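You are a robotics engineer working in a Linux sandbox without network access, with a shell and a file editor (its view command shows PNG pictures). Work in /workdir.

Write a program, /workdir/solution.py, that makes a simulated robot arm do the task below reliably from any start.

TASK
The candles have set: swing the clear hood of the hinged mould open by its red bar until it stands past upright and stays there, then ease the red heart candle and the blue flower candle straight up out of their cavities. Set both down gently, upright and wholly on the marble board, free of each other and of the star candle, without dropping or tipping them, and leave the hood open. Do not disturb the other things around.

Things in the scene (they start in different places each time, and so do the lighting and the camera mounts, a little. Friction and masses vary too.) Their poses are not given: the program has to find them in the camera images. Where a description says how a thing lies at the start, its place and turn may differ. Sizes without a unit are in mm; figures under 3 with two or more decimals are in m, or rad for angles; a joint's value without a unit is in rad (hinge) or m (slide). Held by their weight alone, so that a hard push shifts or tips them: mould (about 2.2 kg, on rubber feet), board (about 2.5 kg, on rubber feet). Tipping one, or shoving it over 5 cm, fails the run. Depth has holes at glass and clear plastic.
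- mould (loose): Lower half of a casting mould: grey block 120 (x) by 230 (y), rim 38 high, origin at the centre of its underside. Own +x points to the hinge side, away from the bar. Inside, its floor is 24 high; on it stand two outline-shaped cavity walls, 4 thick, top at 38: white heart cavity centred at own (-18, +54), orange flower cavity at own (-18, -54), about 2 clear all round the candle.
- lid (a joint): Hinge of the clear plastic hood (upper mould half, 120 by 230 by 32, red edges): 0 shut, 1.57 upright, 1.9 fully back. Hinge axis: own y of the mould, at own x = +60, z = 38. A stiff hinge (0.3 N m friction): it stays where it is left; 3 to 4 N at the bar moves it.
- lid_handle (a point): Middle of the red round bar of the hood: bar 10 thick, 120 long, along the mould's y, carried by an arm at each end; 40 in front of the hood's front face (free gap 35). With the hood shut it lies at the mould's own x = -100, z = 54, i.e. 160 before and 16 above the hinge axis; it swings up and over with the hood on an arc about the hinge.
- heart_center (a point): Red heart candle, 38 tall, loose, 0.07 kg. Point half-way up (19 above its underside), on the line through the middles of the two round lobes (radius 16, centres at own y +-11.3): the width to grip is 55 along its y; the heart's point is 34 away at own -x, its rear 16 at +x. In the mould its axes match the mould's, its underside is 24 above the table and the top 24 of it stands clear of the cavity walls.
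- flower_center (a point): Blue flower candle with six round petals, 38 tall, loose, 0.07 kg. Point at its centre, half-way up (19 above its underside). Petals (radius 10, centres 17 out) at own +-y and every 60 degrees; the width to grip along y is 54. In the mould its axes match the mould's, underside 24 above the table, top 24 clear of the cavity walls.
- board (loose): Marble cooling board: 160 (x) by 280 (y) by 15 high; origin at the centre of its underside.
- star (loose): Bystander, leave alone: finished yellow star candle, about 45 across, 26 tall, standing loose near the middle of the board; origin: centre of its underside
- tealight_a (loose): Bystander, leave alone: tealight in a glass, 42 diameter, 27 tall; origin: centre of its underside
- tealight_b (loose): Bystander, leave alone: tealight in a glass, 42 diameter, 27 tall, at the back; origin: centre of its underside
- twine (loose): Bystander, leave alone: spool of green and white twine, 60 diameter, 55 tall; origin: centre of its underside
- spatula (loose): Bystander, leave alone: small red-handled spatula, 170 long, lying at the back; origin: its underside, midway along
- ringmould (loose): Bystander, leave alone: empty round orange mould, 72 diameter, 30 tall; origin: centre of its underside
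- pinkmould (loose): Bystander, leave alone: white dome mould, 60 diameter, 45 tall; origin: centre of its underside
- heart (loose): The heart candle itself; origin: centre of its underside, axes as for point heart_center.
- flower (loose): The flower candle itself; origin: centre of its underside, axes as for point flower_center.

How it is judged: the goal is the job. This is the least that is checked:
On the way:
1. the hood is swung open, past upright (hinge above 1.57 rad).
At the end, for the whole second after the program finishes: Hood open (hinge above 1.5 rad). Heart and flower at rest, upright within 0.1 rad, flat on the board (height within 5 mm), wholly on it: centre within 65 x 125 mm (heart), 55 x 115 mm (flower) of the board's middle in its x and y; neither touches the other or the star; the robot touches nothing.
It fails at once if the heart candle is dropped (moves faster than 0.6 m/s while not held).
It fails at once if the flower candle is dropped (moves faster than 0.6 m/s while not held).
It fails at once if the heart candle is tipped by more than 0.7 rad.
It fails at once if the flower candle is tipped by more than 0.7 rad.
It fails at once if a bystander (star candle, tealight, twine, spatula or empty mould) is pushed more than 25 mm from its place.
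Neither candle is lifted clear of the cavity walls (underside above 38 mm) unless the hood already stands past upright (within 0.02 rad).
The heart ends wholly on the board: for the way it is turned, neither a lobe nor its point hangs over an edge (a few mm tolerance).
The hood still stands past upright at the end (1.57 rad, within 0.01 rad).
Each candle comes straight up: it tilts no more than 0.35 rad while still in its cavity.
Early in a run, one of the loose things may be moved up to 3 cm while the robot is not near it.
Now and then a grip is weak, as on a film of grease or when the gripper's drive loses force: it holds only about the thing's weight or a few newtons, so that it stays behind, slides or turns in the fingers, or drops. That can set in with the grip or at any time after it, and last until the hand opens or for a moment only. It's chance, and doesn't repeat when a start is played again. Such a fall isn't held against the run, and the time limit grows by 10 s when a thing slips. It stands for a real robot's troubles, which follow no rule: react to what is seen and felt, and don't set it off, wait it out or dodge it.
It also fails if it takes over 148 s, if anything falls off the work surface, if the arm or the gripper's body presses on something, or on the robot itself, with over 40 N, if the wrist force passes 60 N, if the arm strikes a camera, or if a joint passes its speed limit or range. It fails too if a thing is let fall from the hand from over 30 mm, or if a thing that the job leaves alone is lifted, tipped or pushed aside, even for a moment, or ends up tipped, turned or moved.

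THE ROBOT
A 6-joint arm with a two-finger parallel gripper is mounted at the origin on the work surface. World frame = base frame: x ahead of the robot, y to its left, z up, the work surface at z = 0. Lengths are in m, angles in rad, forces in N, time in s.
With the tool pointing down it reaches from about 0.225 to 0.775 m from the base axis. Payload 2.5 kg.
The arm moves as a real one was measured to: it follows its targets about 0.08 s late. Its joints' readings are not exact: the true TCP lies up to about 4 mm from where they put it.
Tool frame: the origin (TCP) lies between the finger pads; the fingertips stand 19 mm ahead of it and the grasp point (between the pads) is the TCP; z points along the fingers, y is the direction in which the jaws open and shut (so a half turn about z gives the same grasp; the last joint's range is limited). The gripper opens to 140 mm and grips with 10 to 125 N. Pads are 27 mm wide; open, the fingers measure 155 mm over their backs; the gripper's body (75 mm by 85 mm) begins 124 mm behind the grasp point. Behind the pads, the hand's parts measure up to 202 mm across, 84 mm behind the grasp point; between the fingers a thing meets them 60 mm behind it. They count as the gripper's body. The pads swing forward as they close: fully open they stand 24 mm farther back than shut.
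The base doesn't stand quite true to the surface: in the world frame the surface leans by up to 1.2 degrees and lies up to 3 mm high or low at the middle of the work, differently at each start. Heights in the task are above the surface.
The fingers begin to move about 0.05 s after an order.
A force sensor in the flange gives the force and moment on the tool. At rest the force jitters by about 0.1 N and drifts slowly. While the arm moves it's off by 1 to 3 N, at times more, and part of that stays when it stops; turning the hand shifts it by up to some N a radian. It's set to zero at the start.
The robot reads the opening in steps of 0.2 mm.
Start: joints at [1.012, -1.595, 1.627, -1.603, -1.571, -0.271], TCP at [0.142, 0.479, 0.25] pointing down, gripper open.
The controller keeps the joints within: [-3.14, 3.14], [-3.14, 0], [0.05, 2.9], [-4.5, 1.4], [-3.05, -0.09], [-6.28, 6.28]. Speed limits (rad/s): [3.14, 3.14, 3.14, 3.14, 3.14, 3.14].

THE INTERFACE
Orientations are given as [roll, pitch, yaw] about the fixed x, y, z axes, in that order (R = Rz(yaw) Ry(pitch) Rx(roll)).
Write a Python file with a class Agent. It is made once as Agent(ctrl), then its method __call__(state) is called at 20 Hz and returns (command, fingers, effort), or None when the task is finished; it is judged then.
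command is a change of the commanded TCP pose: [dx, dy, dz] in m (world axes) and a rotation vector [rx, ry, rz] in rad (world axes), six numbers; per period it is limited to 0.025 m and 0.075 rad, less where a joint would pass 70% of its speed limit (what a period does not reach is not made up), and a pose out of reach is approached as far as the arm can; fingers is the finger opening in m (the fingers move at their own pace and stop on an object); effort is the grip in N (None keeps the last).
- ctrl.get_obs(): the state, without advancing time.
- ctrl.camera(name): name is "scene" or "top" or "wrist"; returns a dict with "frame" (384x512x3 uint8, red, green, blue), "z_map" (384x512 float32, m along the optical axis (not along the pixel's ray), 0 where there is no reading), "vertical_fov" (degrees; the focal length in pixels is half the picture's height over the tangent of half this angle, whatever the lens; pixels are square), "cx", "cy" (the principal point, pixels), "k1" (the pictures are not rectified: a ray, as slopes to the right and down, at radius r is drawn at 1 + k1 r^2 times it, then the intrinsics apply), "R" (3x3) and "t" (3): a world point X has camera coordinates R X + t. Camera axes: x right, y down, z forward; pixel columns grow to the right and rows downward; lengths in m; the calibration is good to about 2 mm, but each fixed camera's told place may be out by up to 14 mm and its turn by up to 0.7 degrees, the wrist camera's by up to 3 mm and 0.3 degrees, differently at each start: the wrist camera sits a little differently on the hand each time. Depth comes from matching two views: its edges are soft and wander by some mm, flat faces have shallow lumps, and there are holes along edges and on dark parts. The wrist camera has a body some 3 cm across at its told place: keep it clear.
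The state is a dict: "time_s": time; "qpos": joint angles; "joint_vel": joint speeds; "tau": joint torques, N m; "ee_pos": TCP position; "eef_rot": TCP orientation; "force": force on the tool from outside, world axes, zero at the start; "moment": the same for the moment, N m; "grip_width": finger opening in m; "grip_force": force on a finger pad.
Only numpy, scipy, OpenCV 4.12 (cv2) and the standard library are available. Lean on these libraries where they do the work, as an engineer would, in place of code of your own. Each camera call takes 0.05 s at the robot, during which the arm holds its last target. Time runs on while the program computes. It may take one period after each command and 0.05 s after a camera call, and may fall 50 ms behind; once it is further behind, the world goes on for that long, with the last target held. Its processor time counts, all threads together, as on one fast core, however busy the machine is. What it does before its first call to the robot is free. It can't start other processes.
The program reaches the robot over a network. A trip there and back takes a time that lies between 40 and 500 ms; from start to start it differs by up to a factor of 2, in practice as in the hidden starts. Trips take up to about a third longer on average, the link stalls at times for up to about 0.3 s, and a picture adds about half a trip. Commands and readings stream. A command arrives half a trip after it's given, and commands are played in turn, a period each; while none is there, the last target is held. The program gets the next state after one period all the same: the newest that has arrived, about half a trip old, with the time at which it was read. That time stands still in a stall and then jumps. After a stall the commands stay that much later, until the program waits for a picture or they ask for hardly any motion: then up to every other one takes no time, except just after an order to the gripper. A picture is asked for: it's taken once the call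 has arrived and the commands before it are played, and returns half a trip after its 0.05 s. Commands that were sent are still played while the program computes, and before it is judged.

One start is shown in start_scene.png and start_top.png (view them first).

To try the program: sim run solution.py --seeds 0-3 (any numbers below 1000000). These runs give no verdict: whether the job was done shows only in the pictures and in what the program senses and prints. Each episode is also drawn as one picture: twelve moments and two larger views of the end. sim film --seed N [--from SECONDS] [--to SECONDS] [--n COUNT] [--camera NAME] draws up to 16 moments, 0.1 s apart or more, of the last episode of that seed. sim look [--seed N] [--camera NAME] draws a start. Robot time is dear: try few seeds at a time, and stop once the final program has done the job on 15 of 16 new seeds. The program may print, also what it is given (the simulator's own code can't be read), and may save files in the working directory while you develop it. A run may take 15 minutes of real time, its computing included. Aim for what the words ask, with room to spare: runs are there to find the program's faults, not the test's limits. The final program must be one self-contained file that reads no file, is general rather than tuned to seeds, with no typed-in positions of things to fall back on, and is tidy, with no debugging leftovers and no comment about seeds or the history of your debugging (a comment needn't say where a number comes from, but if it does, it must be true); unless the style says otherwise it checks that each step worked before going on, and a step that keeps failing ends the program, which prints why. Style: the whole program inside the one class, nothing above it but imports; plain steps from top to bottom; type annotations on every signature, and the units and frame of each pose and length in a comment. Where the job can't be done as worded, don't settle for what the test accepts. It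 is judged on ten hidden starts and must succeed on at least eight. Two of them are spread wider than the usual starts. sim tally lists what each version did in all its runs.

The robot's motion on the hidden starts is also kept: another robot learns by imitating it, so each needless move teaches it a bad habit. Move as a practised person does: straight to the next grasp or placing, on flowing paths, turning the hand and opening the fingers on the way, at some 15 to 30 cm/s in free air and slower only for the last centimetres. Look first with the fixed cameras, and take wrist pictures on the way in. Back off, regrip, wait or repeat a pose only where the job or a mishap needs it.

View /workdir/start_scene.png

View /workdir/start_top.png

```bash
cd /workdir; ls -la; sim --help; sim run --help; sim look --help; sim film --help; nproc; python3 -c "import numpy,scipy,cv2;print(numpy.__version__,scipy.__version__)"
```

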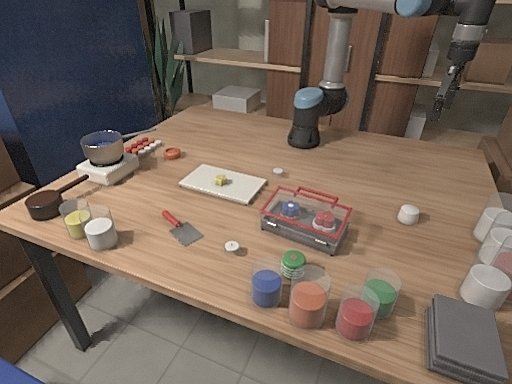

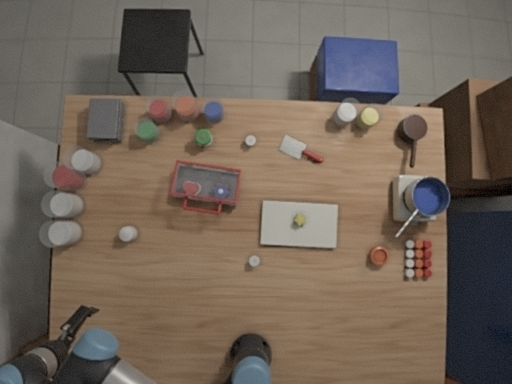

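```text
total 576
drwxr-xr-x  3 agent agent   4096 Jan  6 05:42 .
drwxr-xr-x 23 root  root    4096 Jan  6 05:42 ..
drwxr-xr-x  2 agent agent   4096 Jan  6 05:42 pics
-rw-r--r--  1 agent agent 307263 Jan  1  1970 start_scene.png
-rw-r--r--  1 agent agent 264189 Jan  1  1970 start_top.png
usage: sim [-h] {run,look,film,tally} ...

positional arguments:
  {run,look,film,tally}

options:
  -h, --help            show this help message and exit
usage: sim run [-h] [--seeds SEEDS] [--film] program

positional arguments:
  program

options:
  -h, --help     show this help message and exit
  --seeds SEEDS
  --film
usage: sim look [-h] [--seed SEED] [--camera CAMERA]

options:
  -h, --help       show this help message and exit
  --seed SEED
  --camera CAMERA
usage: sim film [-h] [--seed SEED] [--from START] [--to STOP] [--n N]
                [--camera CAMERA]

options:
  -h, --help       show this help message and exit
  --seed SEED
  --from START
  --to STOP
  --n N
  --camera CAMERA
4
2.3.5 1.16.1
```

```bash
cd /workdir; mkdir -p data; cat > probe.py <<'E'
import numpy as np, pickle, time, os
class Agent:
    def __init__(s, ctrl):
        s.c=ctrl
    def __call__(s, st):
        d={'st':st}
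        for n in ('top','scene','wrist'):
            d[n]=s.c.camera(n); print(n, s.c.get_obs()['time_s'])
        k=len(os.listdir('/workdir/data'))
        pickle.dump(d,open(f'/workdir/data/start_{time.time():.3f}_{np.random.randint(1e6)}.pkl','wb'))
        print(st)
        for n in ('top','scene','wrist'):
            print(n,{k:v for k,v in d[n].items() if k not in('frame','z_map')}, -np.array(d[n]['R']).T@d[n]['t'])
        return None
E
sim run probe.py --seeds 0-1; ls data pics
```

```text
seed 0: ran (3.84 s)
  peaks (forces smoothed over 0.04 s; joint_speed as a share of its limit): {'wrist_N': 0.03, 'joint_speed': 0.0}
  printed:
    top 0.5667
    scene 1.4417
    wrist 2.225
    {'time_s': 0.0, 'qpos': array([ 1.011696, -1.5945  ,  1.6272  , -1.6035  , -1.5708  , -0.271308]), 'joint_vel': array([ 0.00079959, -0.00093495, -0.00169608, -0.00089761, -0.00157328,
            0.00032069]), 'tau': array([ 4.37719285e-02, -2.29659275e+01, -2.36799538e+01, -2.68222629e+00,
           -9.89758128e-03,  2.11667214e-02]), 'ee_pos': array([0.14191977, 0.47944466, 0.25019886]), 'eef_rot': array([ 3.14158813e+00, -2.55445470e-06,  1.28300400e+00]), 'force': array([0., 0., 0.]), 'moment': array([-4.76335004e-05, -6.70218568e-04,  4.05422182e-04]), 'grip_force': 0.0, 'grip_width': 0.14007}
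    top {'vertical_fov': 60.34252718783011, 'cx': 253.66034650401843, 'cy': 191.37542074596857, 'k1': -0.08386268015094524, 'R': array([[-0.01303752, -0.99986865, -0.00962813],
           [-0.99627835,  0.01380998, -0.08508078],
           [ 0.08520257,  0.00848305, -0.99632754]]), 't': array([0.021438  , 0.6065146 , 1.17688555])} [0.50426318 0.00307564 1.22437263]
    scene {'vertical_fov': 61.808538925253515, 'cx': 251.88446517839688, 'cy': 193.98148717247975, 'k1': 0.009527704073459433, 'R': array([[-0.35533113,  0.93442793,  0.02417114],
           [ 0.53380621,  0.22407993, -0.81537667],
           [-0.767327  , -0.276826  , -0.578426  ]]), 't': array([ 0.17815853, -0.24796009,  1.49274709])} [1.34109305 0.30231779 0.65695657]
    wrist {'vertical_fov': 63.17969893130429, 'cx': 254.71833302549675, 'cy': 195.04033480348298, 'k1': -0.06317625256758647, 'R': array([[ 9.58588477e-01, -2.84794604e-01,  4.06616338e-04],
           [-2.78639718e-01, -9.37574640e-01,  2.08119439e-01],
           [-5.88900601e-02, -1.99614196e-01, -9.78103335e-01]]), 't': array([-0.00353733,  0.46210355,  0.56419957])} [0.16537699 0.5448714  0.45567419]
seed 1: ran (3.11 s)
  peaks (forces smoothed over 0.04 s; joint_speed as a share of its limit): {'wrist_N': 0.02, 'joint_speed': 0.0}
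  printed:
    top 0.425
    scene 0.9667
    wrist 1.525
    {'time_s': 0.0, 'qpos': array([ 1.011696, -1.5945  ,  1.6272  , -1.6035  , -1.5708  , -0.271296]), 'joint_vel': array([-0.00045616,  0.00018774, -0.00215383,  0.00016756,  0.00164958,
            0.0022499 ]), 'tau': array([ -0.42220601, -22.21620771, -23.70150771,  -2.71074687,
             0.03498618,   0.04942237]), 'ee_pos': array([0.14191977, 0.47944466, 0.25019886]), 'eef_rot': array([ 3.14158813e+00, -2.55450898e-06,  1.28299200e+00]), 'force': array([0., 0., 0.]), 'moment': array([0.00776821, 0.00517851, 0.00292715]), 'grip_force': 0.0, 'grip_width': 0.14007}
    top {'vertical_fov': 60.34252718783011, 'cx': 253.66034650401843, 'cy': 191.37542074596857, 'k1': -0.08386268015094524, 'R': array([[-0.01995516, -0.99978007, -0.00644974],
           [-0.99664367,  0.020404  , -0.07927843],
           [ 0.07939259,  0.00484608, -0.99683165]]), 't': array([0.04955002, 0.59277988, 1.19459249])} [0.4969373  0.03165496 1.23812184]
    scene {'vertical_fov': 61.808538925253515, 'cx': 251.88446517839688, 'cy': 193.98148717247975, 'k1': 0.009527704073459433, 'R': array([[-0.32497983,  0.94560285,  0.0149452 ],
           [ 0.51405295,  0.18988748, -0.83647613],
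           [-0.79381212, -0.26415524, -0.54779954]]), 't': array([ 0.15679821, -0.25740629,  1.47861285])} [1.35701751 0.29119273 0.59232584]
    wrist {'vertical_fov': 63.17969893130429, 'cx': 254.71833302549675, 'cy': 195.04033480348298, 'k1': -0.06317625256758647, 'R': array([[ 9.58588523e-01, -2.84794451e-01,  4.06445015e-04],
           [-2.78639547e-01, -9.37574740e-01,  2.08119222e-01],
           [-5.88901269e-02, -1.99613949e-01, -9.78103381e-01]]), 't': array([-0.00353913,  0.46210336,  0.5642    ])} [0.16537865 0.5448707  0.45567477]
2 run
data:
start_1799214190.782_686961.pkl
start_1799214191.090_283391.pkl

pics:
```

```bash
cd /workdir; cat > v.py <<'E'
import pickle,glob,cv2,numpy as np
fs=sorted(glob.glob('data/start*'))
d=pickle.load(open(fs[0],'rb'))
rows=[]
for n in ('top','scene','wrist'):
    c=d[n]; z=c['z_map']; H,W=z.shape
    f=H/2/np.tan(np.radians(c['vertical_fov'])/2)
    u,v=np.meshgrid(np.arange(W),np.arange(H))
    p=np.stack([(u-c['cx'])/f,(v-c['cy'])/f],-1); q=p.copy()
    for _ in range(10): q=p/(1+c['k1']*(q**2).sum(-1,keepdims=True))
    X=(np.dstack([q*z[...,None],z])-c['t'])@c['R']
    h=cv2.applyColorMap(np.clip((X[...,2]+.02)/.1*255,0,255).astype(np.uint8),cv2.COLORMAP_TURBO); h[z==0]=0
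    im=np.hstack([c['frame'][...,::-1],h])
    if n=='top': 
        cv2.imwrite('pics/topz.png',cv2.resize(np.vstack([c['frame'][130:280,140:370,::-1],h[130:280,140:370]]),None,fx=4,fy=4,interpolation=cv2.INTER_NEAREST))
    rows.append(im)
cv2.imwrite('pics/a.png',np.vstack(rows))
E
python3 v.py; for s in 2 3 4; do sim look --seed $s --camera top; done
```

View /workdir/pics/a.png

View /workdir/pics/topz.png

```text
picture: /workdir/pics/look_1.png
picture: /workdir/pics/look_2.png
picture: /workdir/pics/look_3.png
```

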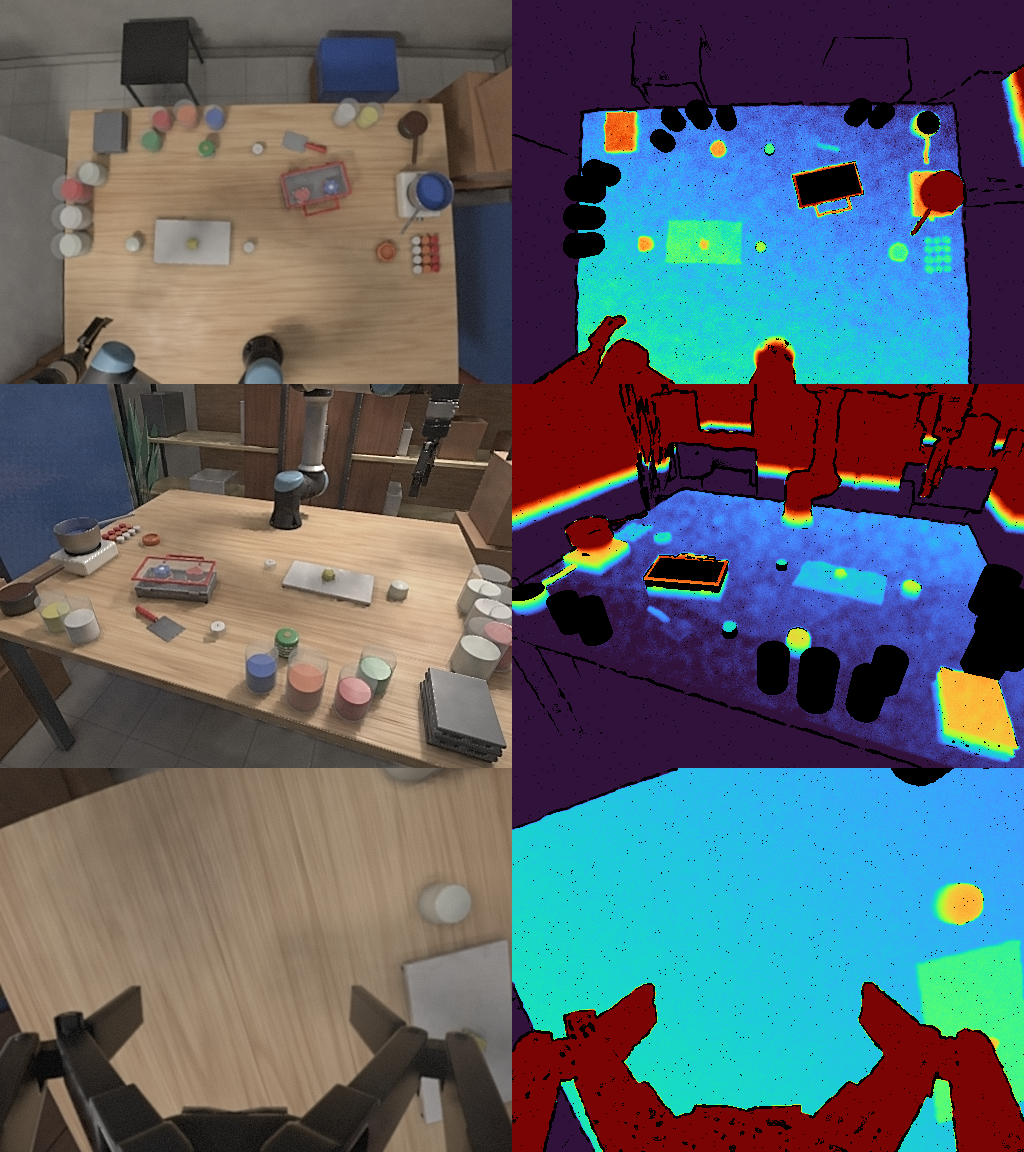

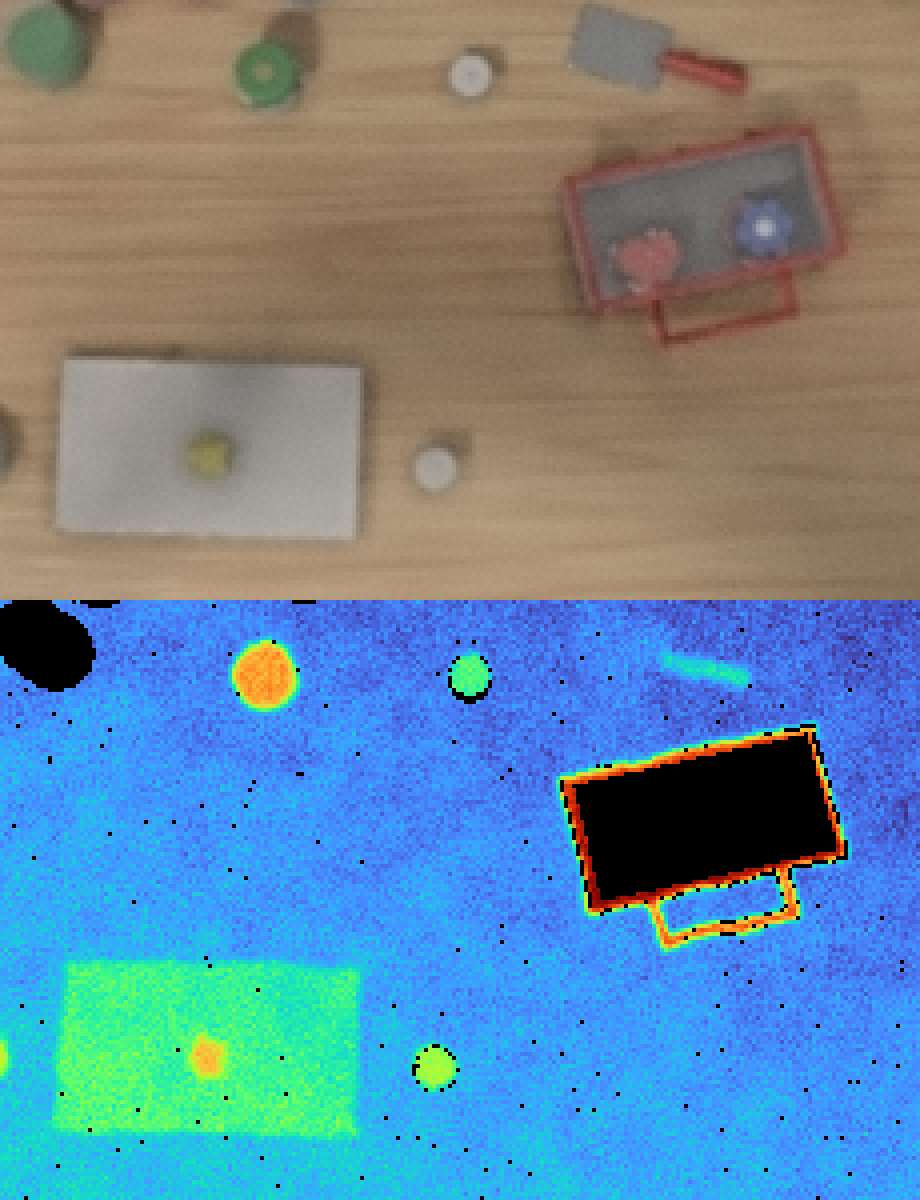

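```bash
cd /workdir; for s in 5 6 7 8 9 10 11 12 13; do sim look --seed $s --camera top >/dev/null; done; python3 -c "
import cv2,numpy as np
ims=[cv2.imread(f'pics/look_{i}.png') for i in range(1,13)]
print(ims[0].shape)
ims=[cv2.resize(i,(512,384))[60:360,20:490] for i in ims]
cv2.imwrite('pics/a.png',np.vstack([np.hstack(ims[i:i+3]) for i in range(0,12,3)]))"
```

View /workdir/pics/a.png

```text
(384, 512, 3)
```

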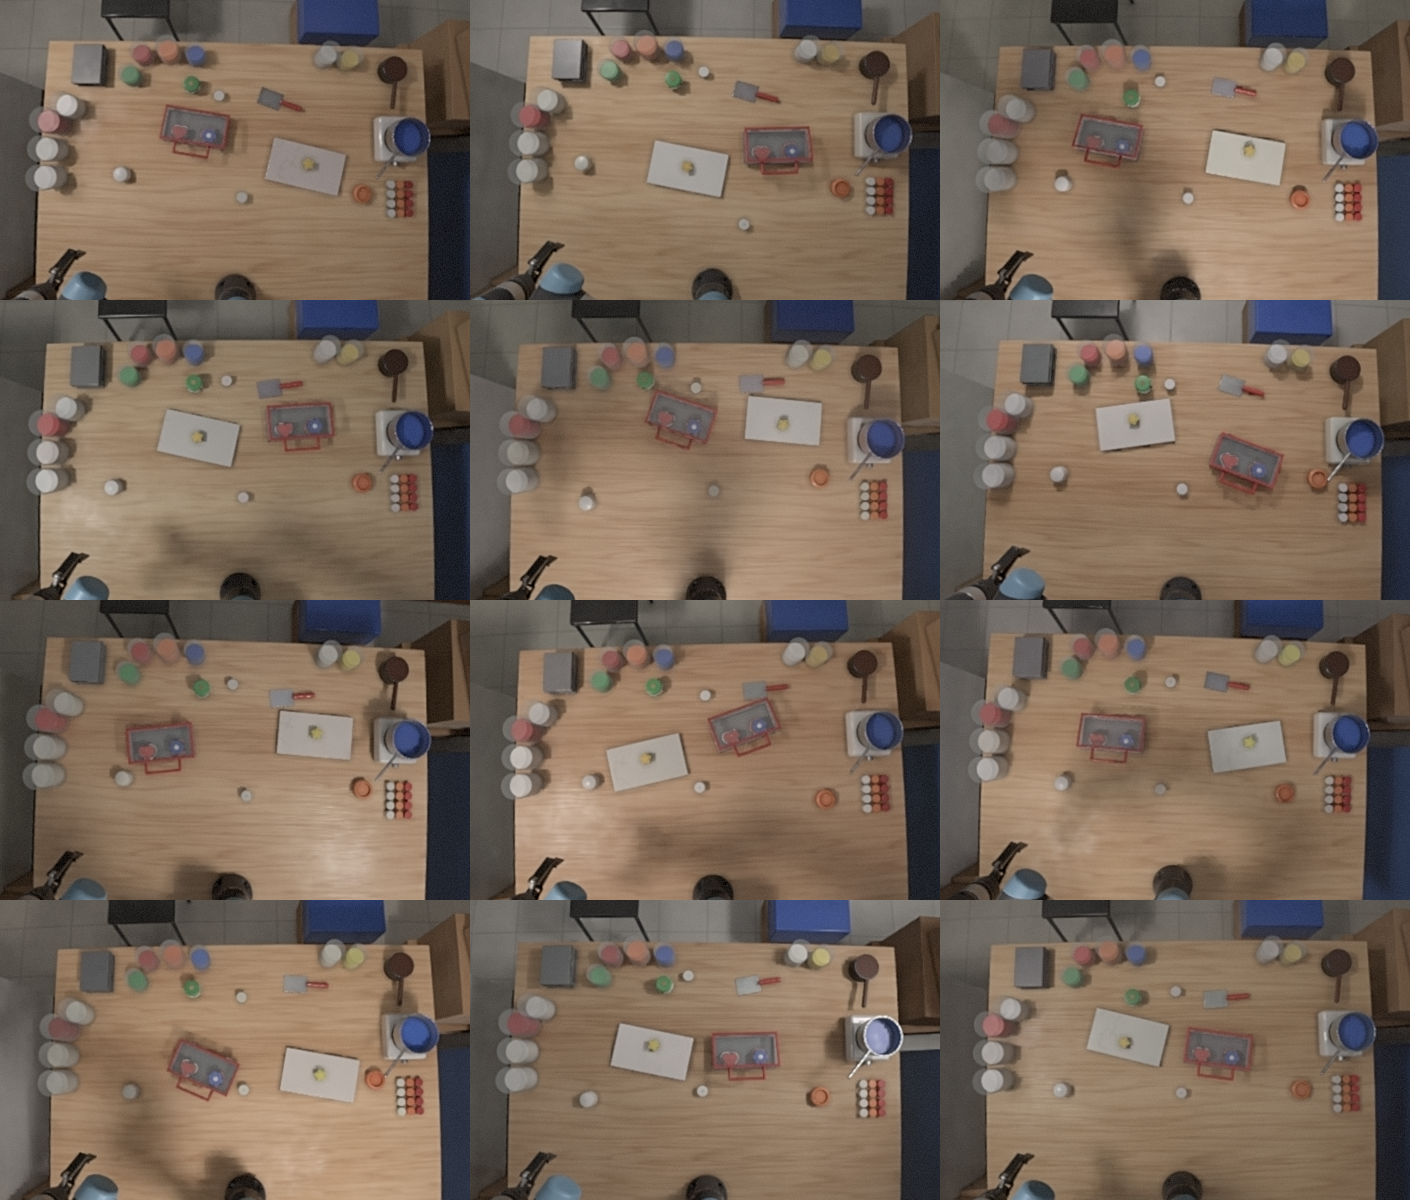

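```bash
cd /workdir; cat > probe2.py <<'E'
import numpy as np, pickle, time, os, cv2
from scipy.spatial.transform import Rotation as Rot
class Agent:
    def __init__(s, ctrl):
        s.c=ctrl; s.g=s.run(); s.w=0.14; s.log=[]; s.pics=[]
    def __call__(s, st):
        s.st=st; s.log.append(st)
        return next(s.g,None)
    def move(s,p,R,T,w):
        p0,R0=s.p.copy(),s.R; n=int(T*20); s.w=w
        rv=(R*R0.inv()).as_rotvec(); a=0
        for i in range(1,n+1):
            t=i/n; b=t**3*(10-15*t+6*t*t)
            yield np.r_[(p-p0)*(b-a),rv*(b-a)],s.w,20
            a=b
        s.p,s.R=np.array(p),R
    def pic(s,n):
        d=s.c.camera(n); d['st']=s.c.get_obs(); d['cmd']=(s.p,s.R.as_matrix()); d['name']=n; s.pics.append(d); return d
    def hold(s,n):
        for _ in range(n): yield np.zeros(6),s.w,20
    def run(s):
        s.p=s.st['ee_pos'].copy(); s.R=Rot.from_euler('xyz',s.st['eef_rot'])
        c=s.pic('top'); s.pic('wrist'); z=c['z_map']
        n,l,stt,cen=cv2.connectedComponentsWithStats(cv2.morphologyEx((z==0).astype(np.uint8),cv2.MORPH_OPEN,np.ones((5,5))))
        k=max([i for i in range(1,n) if 130<cen[i][0]<390 and 140<cen[i][1]<270],key=lambda i:stt[i,4])
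        v,u=np.nonzero(l==k); f=192/np.tan(np.radians(c['vertical_fov'])/2)
        r=np.c_[(u-c['cx'])/f,(v-c['cy'])/f,np.ones(len(u))]@c['R']; o=-c['R'].T@c['t']
        P=o+r*((0.07-o[2])/r[:,2])[:,None]; m=P.mean(0)
        e=np.linalg.eigh(np.cov(P[:,:2].T))[1][:,0]; e*=np.sign(e[0]); yaw=np.arctan2(e[1],e[0]); print(m,yaw)
        M=Rot.from_euler('z',yaw); m[2]=0
        down=lambda y:Rot.from_euler('xyz',[np.pi,0,y])
        yield from s.move(m+M.apply([-.13,0,.15]),M*Rot.from_euler('y',-.3)*down(np.pi/2),3,0.03)
        s.pic('wrist'); yield from s.hold(10); s.pic('wrist')
        yield from s.move(m+M.apply([-.018,0.054,.15]),M*down(np.pi),2.5,0.08)
        s.pic('wrist'); s.pic('scene')
        for w in (0.14,0.11,0.055,0.0):
            s.w=w; yield from s.hold(24); s.pic('wrist')
        pickle.dump((s.pics,s.log),open(f'/workdir/data/p2_{time.time():.3f}.pkl','wb'))
E
sim run probe2.py --seeds 0-1
cat > v.py <<'E'
import pickle,glob,cv2,numpy as np
def cloud(c):
    z=c['z_map']; H,W=z.shape
    f=H/2/np.tan(np.radians(c['vertical_fov'])/2)
    u,v=np.meshgrid(np.arange(W),np.arange(H))
    p=np.stack([(u-c['cx'])/f,(v-c['cy'])/f],-1); q=p.copy()
    for _ in range(10): q=p/(1+c['k1']*(q**2).sum(-1,keepdims=True))
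    return (np.dstack([q*z[...,None],z])-c['t'])@c['R']
def show(c):
    X=cloud(c)
    h=cv2.applyColorMap(np.clip((X[...,2]+.02)/.12*255,0,255).astype(np.uint8),cv2.COLORMAP_TURBO); h[c['z_map']==0]=0
    return np.hstack([c['frame'][...,::-1],h])
if __name__=='__main__':
    P,L=pickle.load(open(sorted(glob.glob('data/p2*'))[0],'rb'))
    cv2.imwrite('pics/a.png',cv2.resize(np.vstack([show(P[i]) for i in (2,4,8)]),None,fx=1.5,fy=1.5))
E
python3 v.py
```

View /workdir/pics/a.png

```text
seed 0: ran (20.85 s)
  peaks (forces smoothed over 0.04 s; joint_speed as a share of its limit): {'wrist_N': 1.32, 'joint_speed': 0.4}
  printed:
    [0.54760272 0.25413564 0.07      ] -0.21209290770201414
seed 1: ran (18.47 s)
  peaks (forces smoothed over 0.04 s; joint_speed as a share of its limit): {'wrist_N': 0.87, 'joint_speed': 0.61}
  printed:
    [ 0.61217123 -0.18387509  0.07      ] 0.1876729760743104
seed 0 drawn, picture: /workdir/pics/film_4_0.png
seed 1 drawn, picture: /workdir/pics/film_4_1.png
2 run
```

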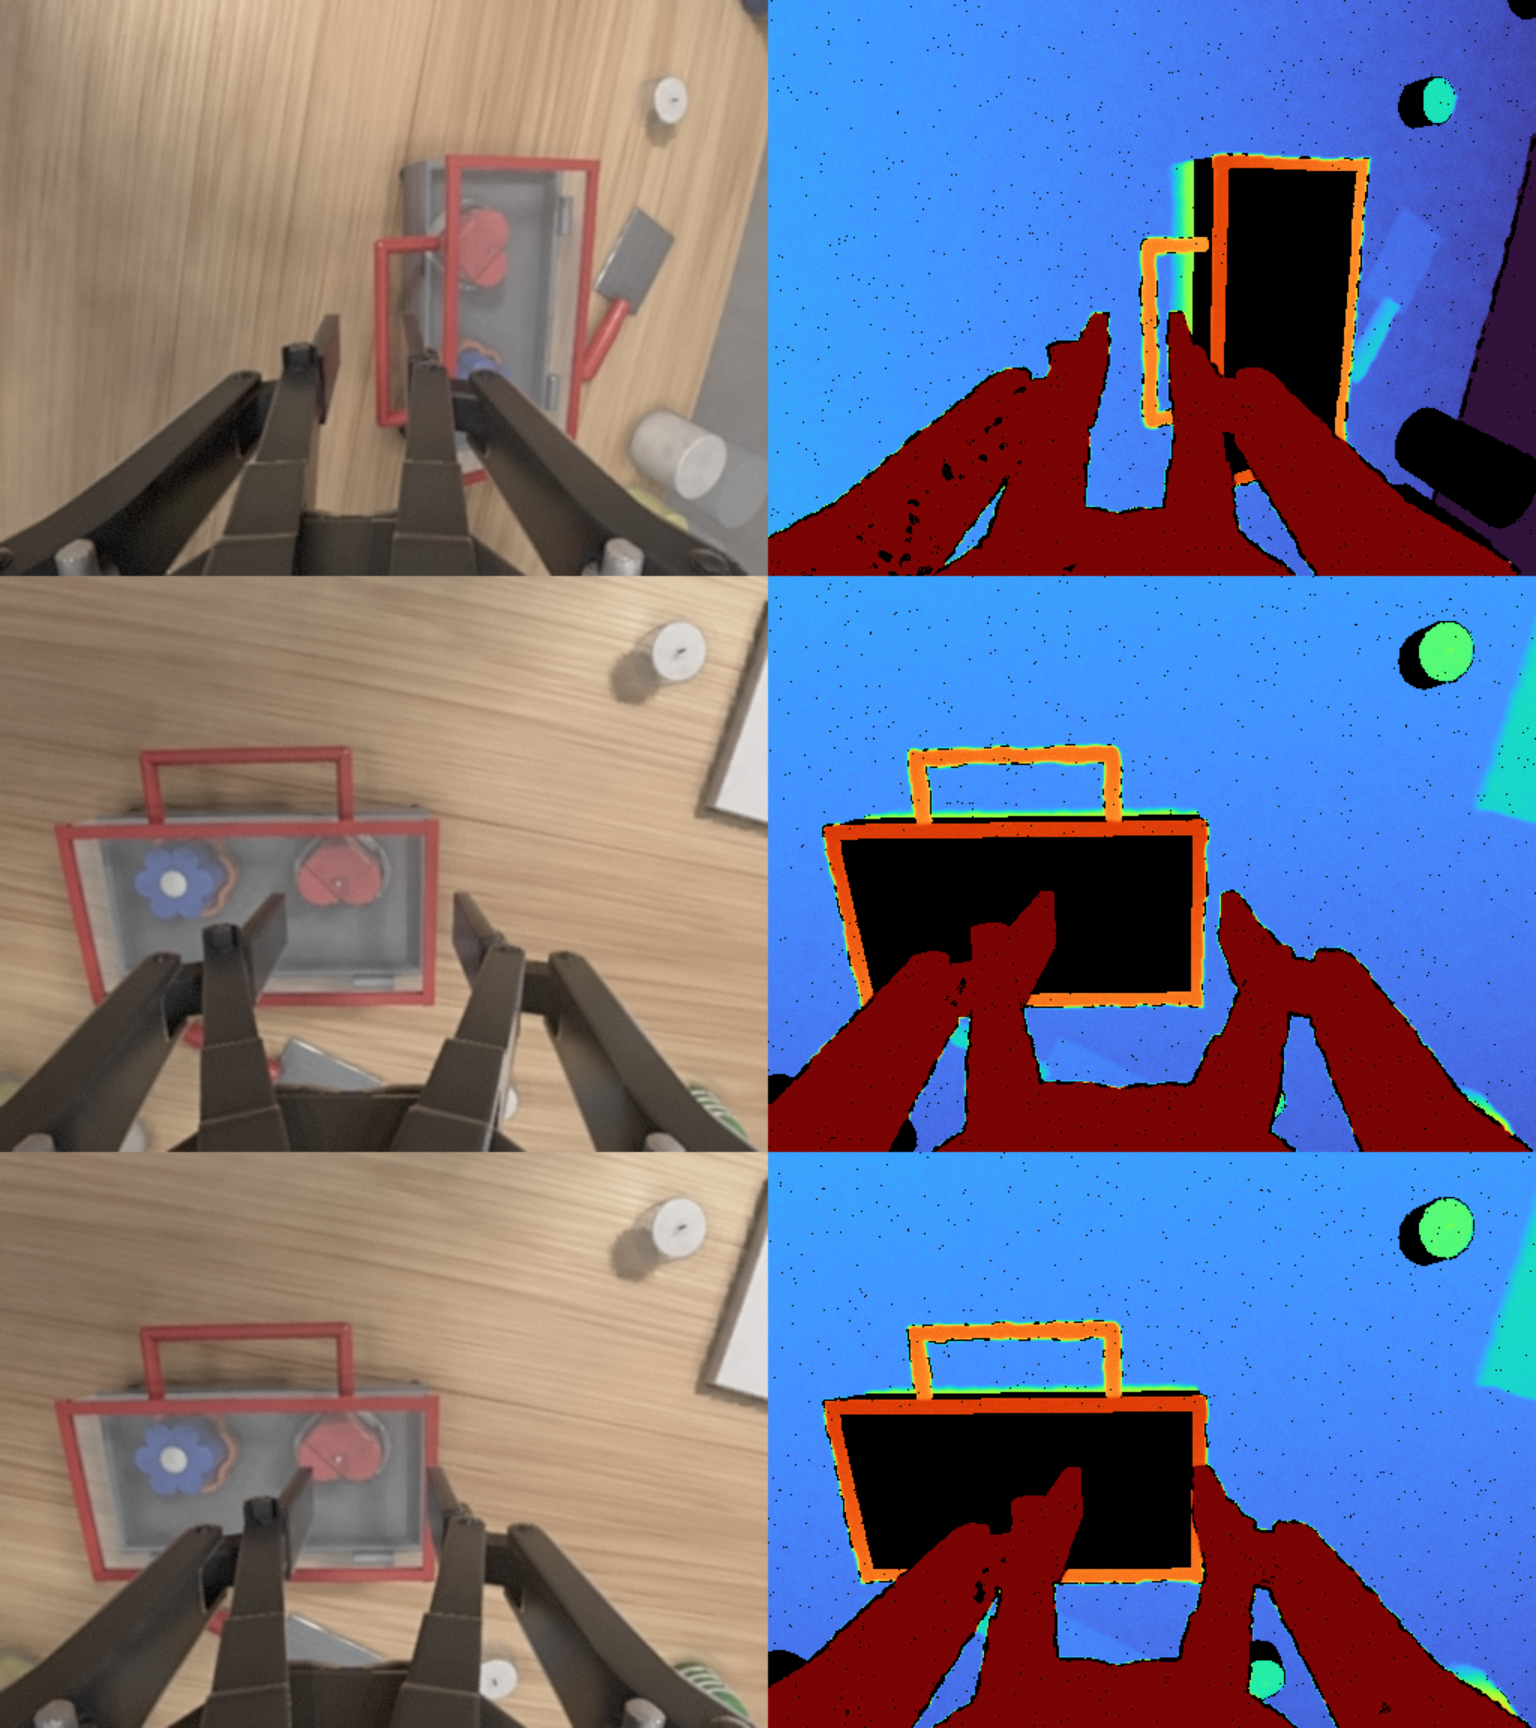

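```bash
cd /workdir; cat > m.py <<'E'
from v import *
from scipy.spatial.transform import Rotation as Rot
np.set_printoptions(precision=4,suppress=True,linewidth=150)
ims=[]
for f in sorted(glob.glob('data/p2*')):
    P,L=pickle.load(open(f,'rb'))
    for i,c in enumerate(P):
        X=cloud(c); ok=c['z_map']>0
        Q=X[ok&(abs(X[...,2])<.03)&(X[...,0]>.1)&(X[...,0]<.9)&(abs(X[...,1])<.6)]
        A=np.c_[Q[:,0]-.55,Q[:,1],np.ones(len(Q))]; k=np.ones(len(Q),bool)
        for th in (.01,.006,.004,.003,.003):
            w=np.linalg.lstsq(A[k],Q[k,2],rcond=None)[0]; k=abs(A@w-Q[:,2])<th
        print(i,c['name'],'plane',w,np.std((A@w-Q[:,2])[k]).round(4))
        if c['name']!='wrist': continue
        p,R=c['cmd']; st=c['st']
        o=-c['R'].T@c['t']
        T=(X[ok]-p)@R*1000
        g=st['grip_width']*1000
        s=''
        for sg in(1,-1):
            F=T[(abs(T[:,0])<25)&(T[:,2]<35)&(T[:,2]>-25)&(T[:,1]*sg>0)&(abs(T[:,1])<g/2+20)]
            tip=np.percentile(F[:,2],99); G=F[(F[:,2]>tip-15)]
            s+=f" tip {tip:.1f} x {np.percentile(G[:,0],[2,98]).round(1)} y {np.percentile(G[:,1],[2,50,98]).round(1)}"
        print('   cam',((o-p)@R*1000).round(1),'err',((st['ee_pos']-p)*1000).round(1),'w',round(g,1),s)
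        if i in(2,4):
            h=X[...,2]-(w[0]*(X[...,0]-.55)+w[1]*X[...,1]+w[2]); I=c['frame'].astype(float)
            red=np.minimum(I[...,0]-I[...,1],I[...,0]-2*I[...,1]+I[...,2])/I.sum(-1).clip(30)
            m=ok&(red>.1)&(h>.04)&(h<.09); Q=np.c_[X[m][:,:2],h[m]]*1000
            top=Q[Q[:,2]>64]; r=cv2.minAreaRect(top[:,:2].astype(np.float32)); print('   ',r,np.median(top[:,2]),np.median(Q[Q[:,2]<64,2]))
            a=np.radians((r[2]+45)%90-45); q=(Q[:,:2]-r[0])@np.array([[np.cos(a),-np.sin(a)],[np.sin(a),np.cos(a)]])
            im=np.zeros((780,600,3),np.uint8)
            for x in range(-120,81,20): cv2.line(im,((x+120)*3,0),((x+120)*3,780),(70,70,70))
            for y in range(-120,121,20): cv2.line(im,(0,(y+130)*3),(600,(y+130)*3),(70,70,70))
            col=cv2.applyColorMap(np.clip((Q[:,2]-45)/30*255,0,255).astype(np.uint8),cv2.COLORMAP_TURBO)[:,0]
            for a,b in zip(q,col): cv2.circle(im,(int((a[0]+120)*3),int((a[1]+130)*3)),1,b.tolist(),-1)
            ims.append(im)
cv2.imwrite('pics/a.png',np.vstack([np.hstack(ims[:2]),np.hstack(ims[2:])]))
E
python3 m.py
```

View /workdir/pics/a.png

```text
0 top plane [-0.0201  0.0092 -0.0011] 0.0016
1 wrist plane [-0.0139 -0.0081  0.0053] 0.0009
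   cam [  69.4    3.9 -205.5] err [0. 0. 0.] w 140.1  tip 18.0 x [-20.6   8. ] y [72.  74.4 85.9] tip 22.9 x [-20.    7.7] y [-88.6 -84.3 -79.6]
2 wrist plane [-0.0239 -0.0049 -0.0021] 0.0008
   cam [  69.6    3.9 -205.5] err [-0. -0. -0.] w 29.9  tip 31.1 x [-21.3  10.7] y [13.  14.4 22.6] tip 32.8 x [-8.4 10.7] y [-28.5 -19.2 -18.3]
    ((599.2509765625, -213.32847595214844), (173.96917724609375, 242.32400512695312), 11.019399642944336) 73.07759293047589 56.61679285879269
3 wrist plane [-0.0239 -0.0049 -0.0021] 0.0008
   cam [  69.4    3.9 -205.5] err [ 0. -0.  0.] w 29.9  tip 33.3 x [-15.9   9.7] y [13.2 14.6 23. ] tip 29.2 x [-13.9   9.2] y [-29.  -18.9 -17.7]
4 wrist plane [-0.0205 -0.0068  0.0004] 0.0008
   cam [  69.4    4.  -205.5] err [-0.  0. -0.] w 80.0  tip 31.3 x [-24.6   9.5] y [39.8 41.7 57.5] tip 9.3 x [-11.5  13.3] y [-47.9 -42.6 -41.4]
    ((602.5670776367188, -215.6066131591797), (171.52096557617188, 243.90626525878906), 10.568909645080566) 75.49113328973564 58.138034002645334
5 scene plane [-0.0178  0.0039 -0.0125] 0.0014
6 wrist plane [-0.0203 -0.0067  0.0004] 0.0008
   cam [  69.4    3.9 -205.5] err [-0.  0. -0.] w 140.1  tip 23.3 x [-20.2   7. ] y [73.  79.7 89.2] tip -6.9 x [-13.1  12.8] y [-77.6 -72.6 -71.6]
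7 wrist plane [-0.0204 -0.0067  0.0004] 0.0008
   cam [  69.4    3.9 -205.5] err [-0.  0. -0.] w 109.9  tip 23.5 x [-21.4   8.7] y [55.1 58.  73.5] tip 3.1 x [-12.9  12.7] y [-63.  -57.1 -56.5]
8 wrist plane [-0.0205 -0.0067  0.0004] 0.0008
   cam [  69.4    3.9 -205.5] err [-0. -0.  0.] w 55.0  tip 26.0 x [-18.5  10.6] y [25.  26.  40.4] tip 12.4 x [-12.1  12.5] y [-36.5 -29.9 -29.3]
9 wrist plane [-0.0207 -0.0067  0.0004] 0.0008
   cam [  69.4    3.9 -205.5] err [-0.  0. -0.] w 0.0  tip 14.6 x [11.8 12.9] y [0.4 2.8 4.9] tip 14.7 x [11.4 12.5] y [-9.5 -4.8 -0.1]
0 top plane [-0.0034  0.0129  0.0084] 0.0016
1 wrist plane [-0.0003  0.0053  0.0059] 0.0009
   cam [  69.4    3.9 -205.5] err [0. 0. 0.] w 140.1  tip 22.2 x [-23.7   7.2] y [76.  80.  88.2] tip 22.3 x [-23.5   1.6] y [-82.6 -80.3 -76.1]
2 wrist plane [-0.0041  0.0037  0.0048] 0.0008
   cam [  69.5    3.8 -205.6] err [-0.  0.  0.] w 29.9  tip 33.6 x [-23.6   9.2] y [16.2 16.6 18.9] tip 28.8 x [-23.1   9.9] y [-26.9 -16.6 -15.2]
    ((518.2515258789062, 246.76380920410156), (238.17337036132812, 173.3041229248047), 78.44305419921875) 73.69663630436101 62.23078995068184
3 wrist plane [-0.0042  0.0037  0.0048] 0.0008
   cam [  69.4    3.9 -205.5] err [ 0. -0.  0.] w 29.9  tip 29.2 x [-20.2  11. ] y [16.  16.4 33.5] tip 26.6 x [-16.6  10. ] y [-26.8 -15.7 -14.9]
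4 wrist plane [-0.001  -0.0002  0.0068] 0.0008
   cam [  69.4    3.9 -205.4] err [-0. -0.  0.] w 80.0  tip 29.6 x [-19.6   9.1] y [41.3 42.9 55.5] tip 9.5 x [-12.7  12.4] y [-45.8 -40.1 -39.4]
    ((518.61962890625, 248.12307739257812), (240.9568634033203, 169.326171875), 78.51545715332031) 74.698879982659 62.27246815062257
5 scene plane [-0.0116  0.0182  0.0156] 0.0015
6 wrist plane [-0.0008 -0.      0.0068] 0.0008
   cam [  69.4    3.9 -205.5] err [-0.  0. -0.] w 140.1  tip 18.2 x [-18.5   8.4] y [74.3 77.8 86.9] tip -7.9 x [-13.3  12.6] y [-74.7 -69.4 -68.6]
7 wrist plane [-0.0009  0.      0.0068] 0.0008
   cam [  69.4    3.9 -205.5] err [-0. -0.  0.] w 109.9  tip 24.2 x [-18.4   9.4] y [57.9 61.3 73.3] tip 2.3 x [-13.2  12.5] y [-59.9 -54.2 -53.7]
8 wrist plane [-0.0009  0.      0.0068] 0.0008
   cam [  69.4    3.9 -205.5] err [-0. -0.  0.] w 55.0  tip 16.0 x [-11.5  12.1] y [27.6 28.2 40.3] tip 12.3 x [-12.7  11.8] y [-33.7 -27.4 -26.4]
9 wrist plane [-0.0009  0.0001  0.0067] 0.0008
   cam [  69.4    3.9 -205.5] err [-0. -0.  0.] w 0.0  tip 15.1 x [11.  12.2] y [0.2 4.2 7.7] tip 14.2 x [11.1 11.9] y [-6.7 -3.3 -0.1]
```

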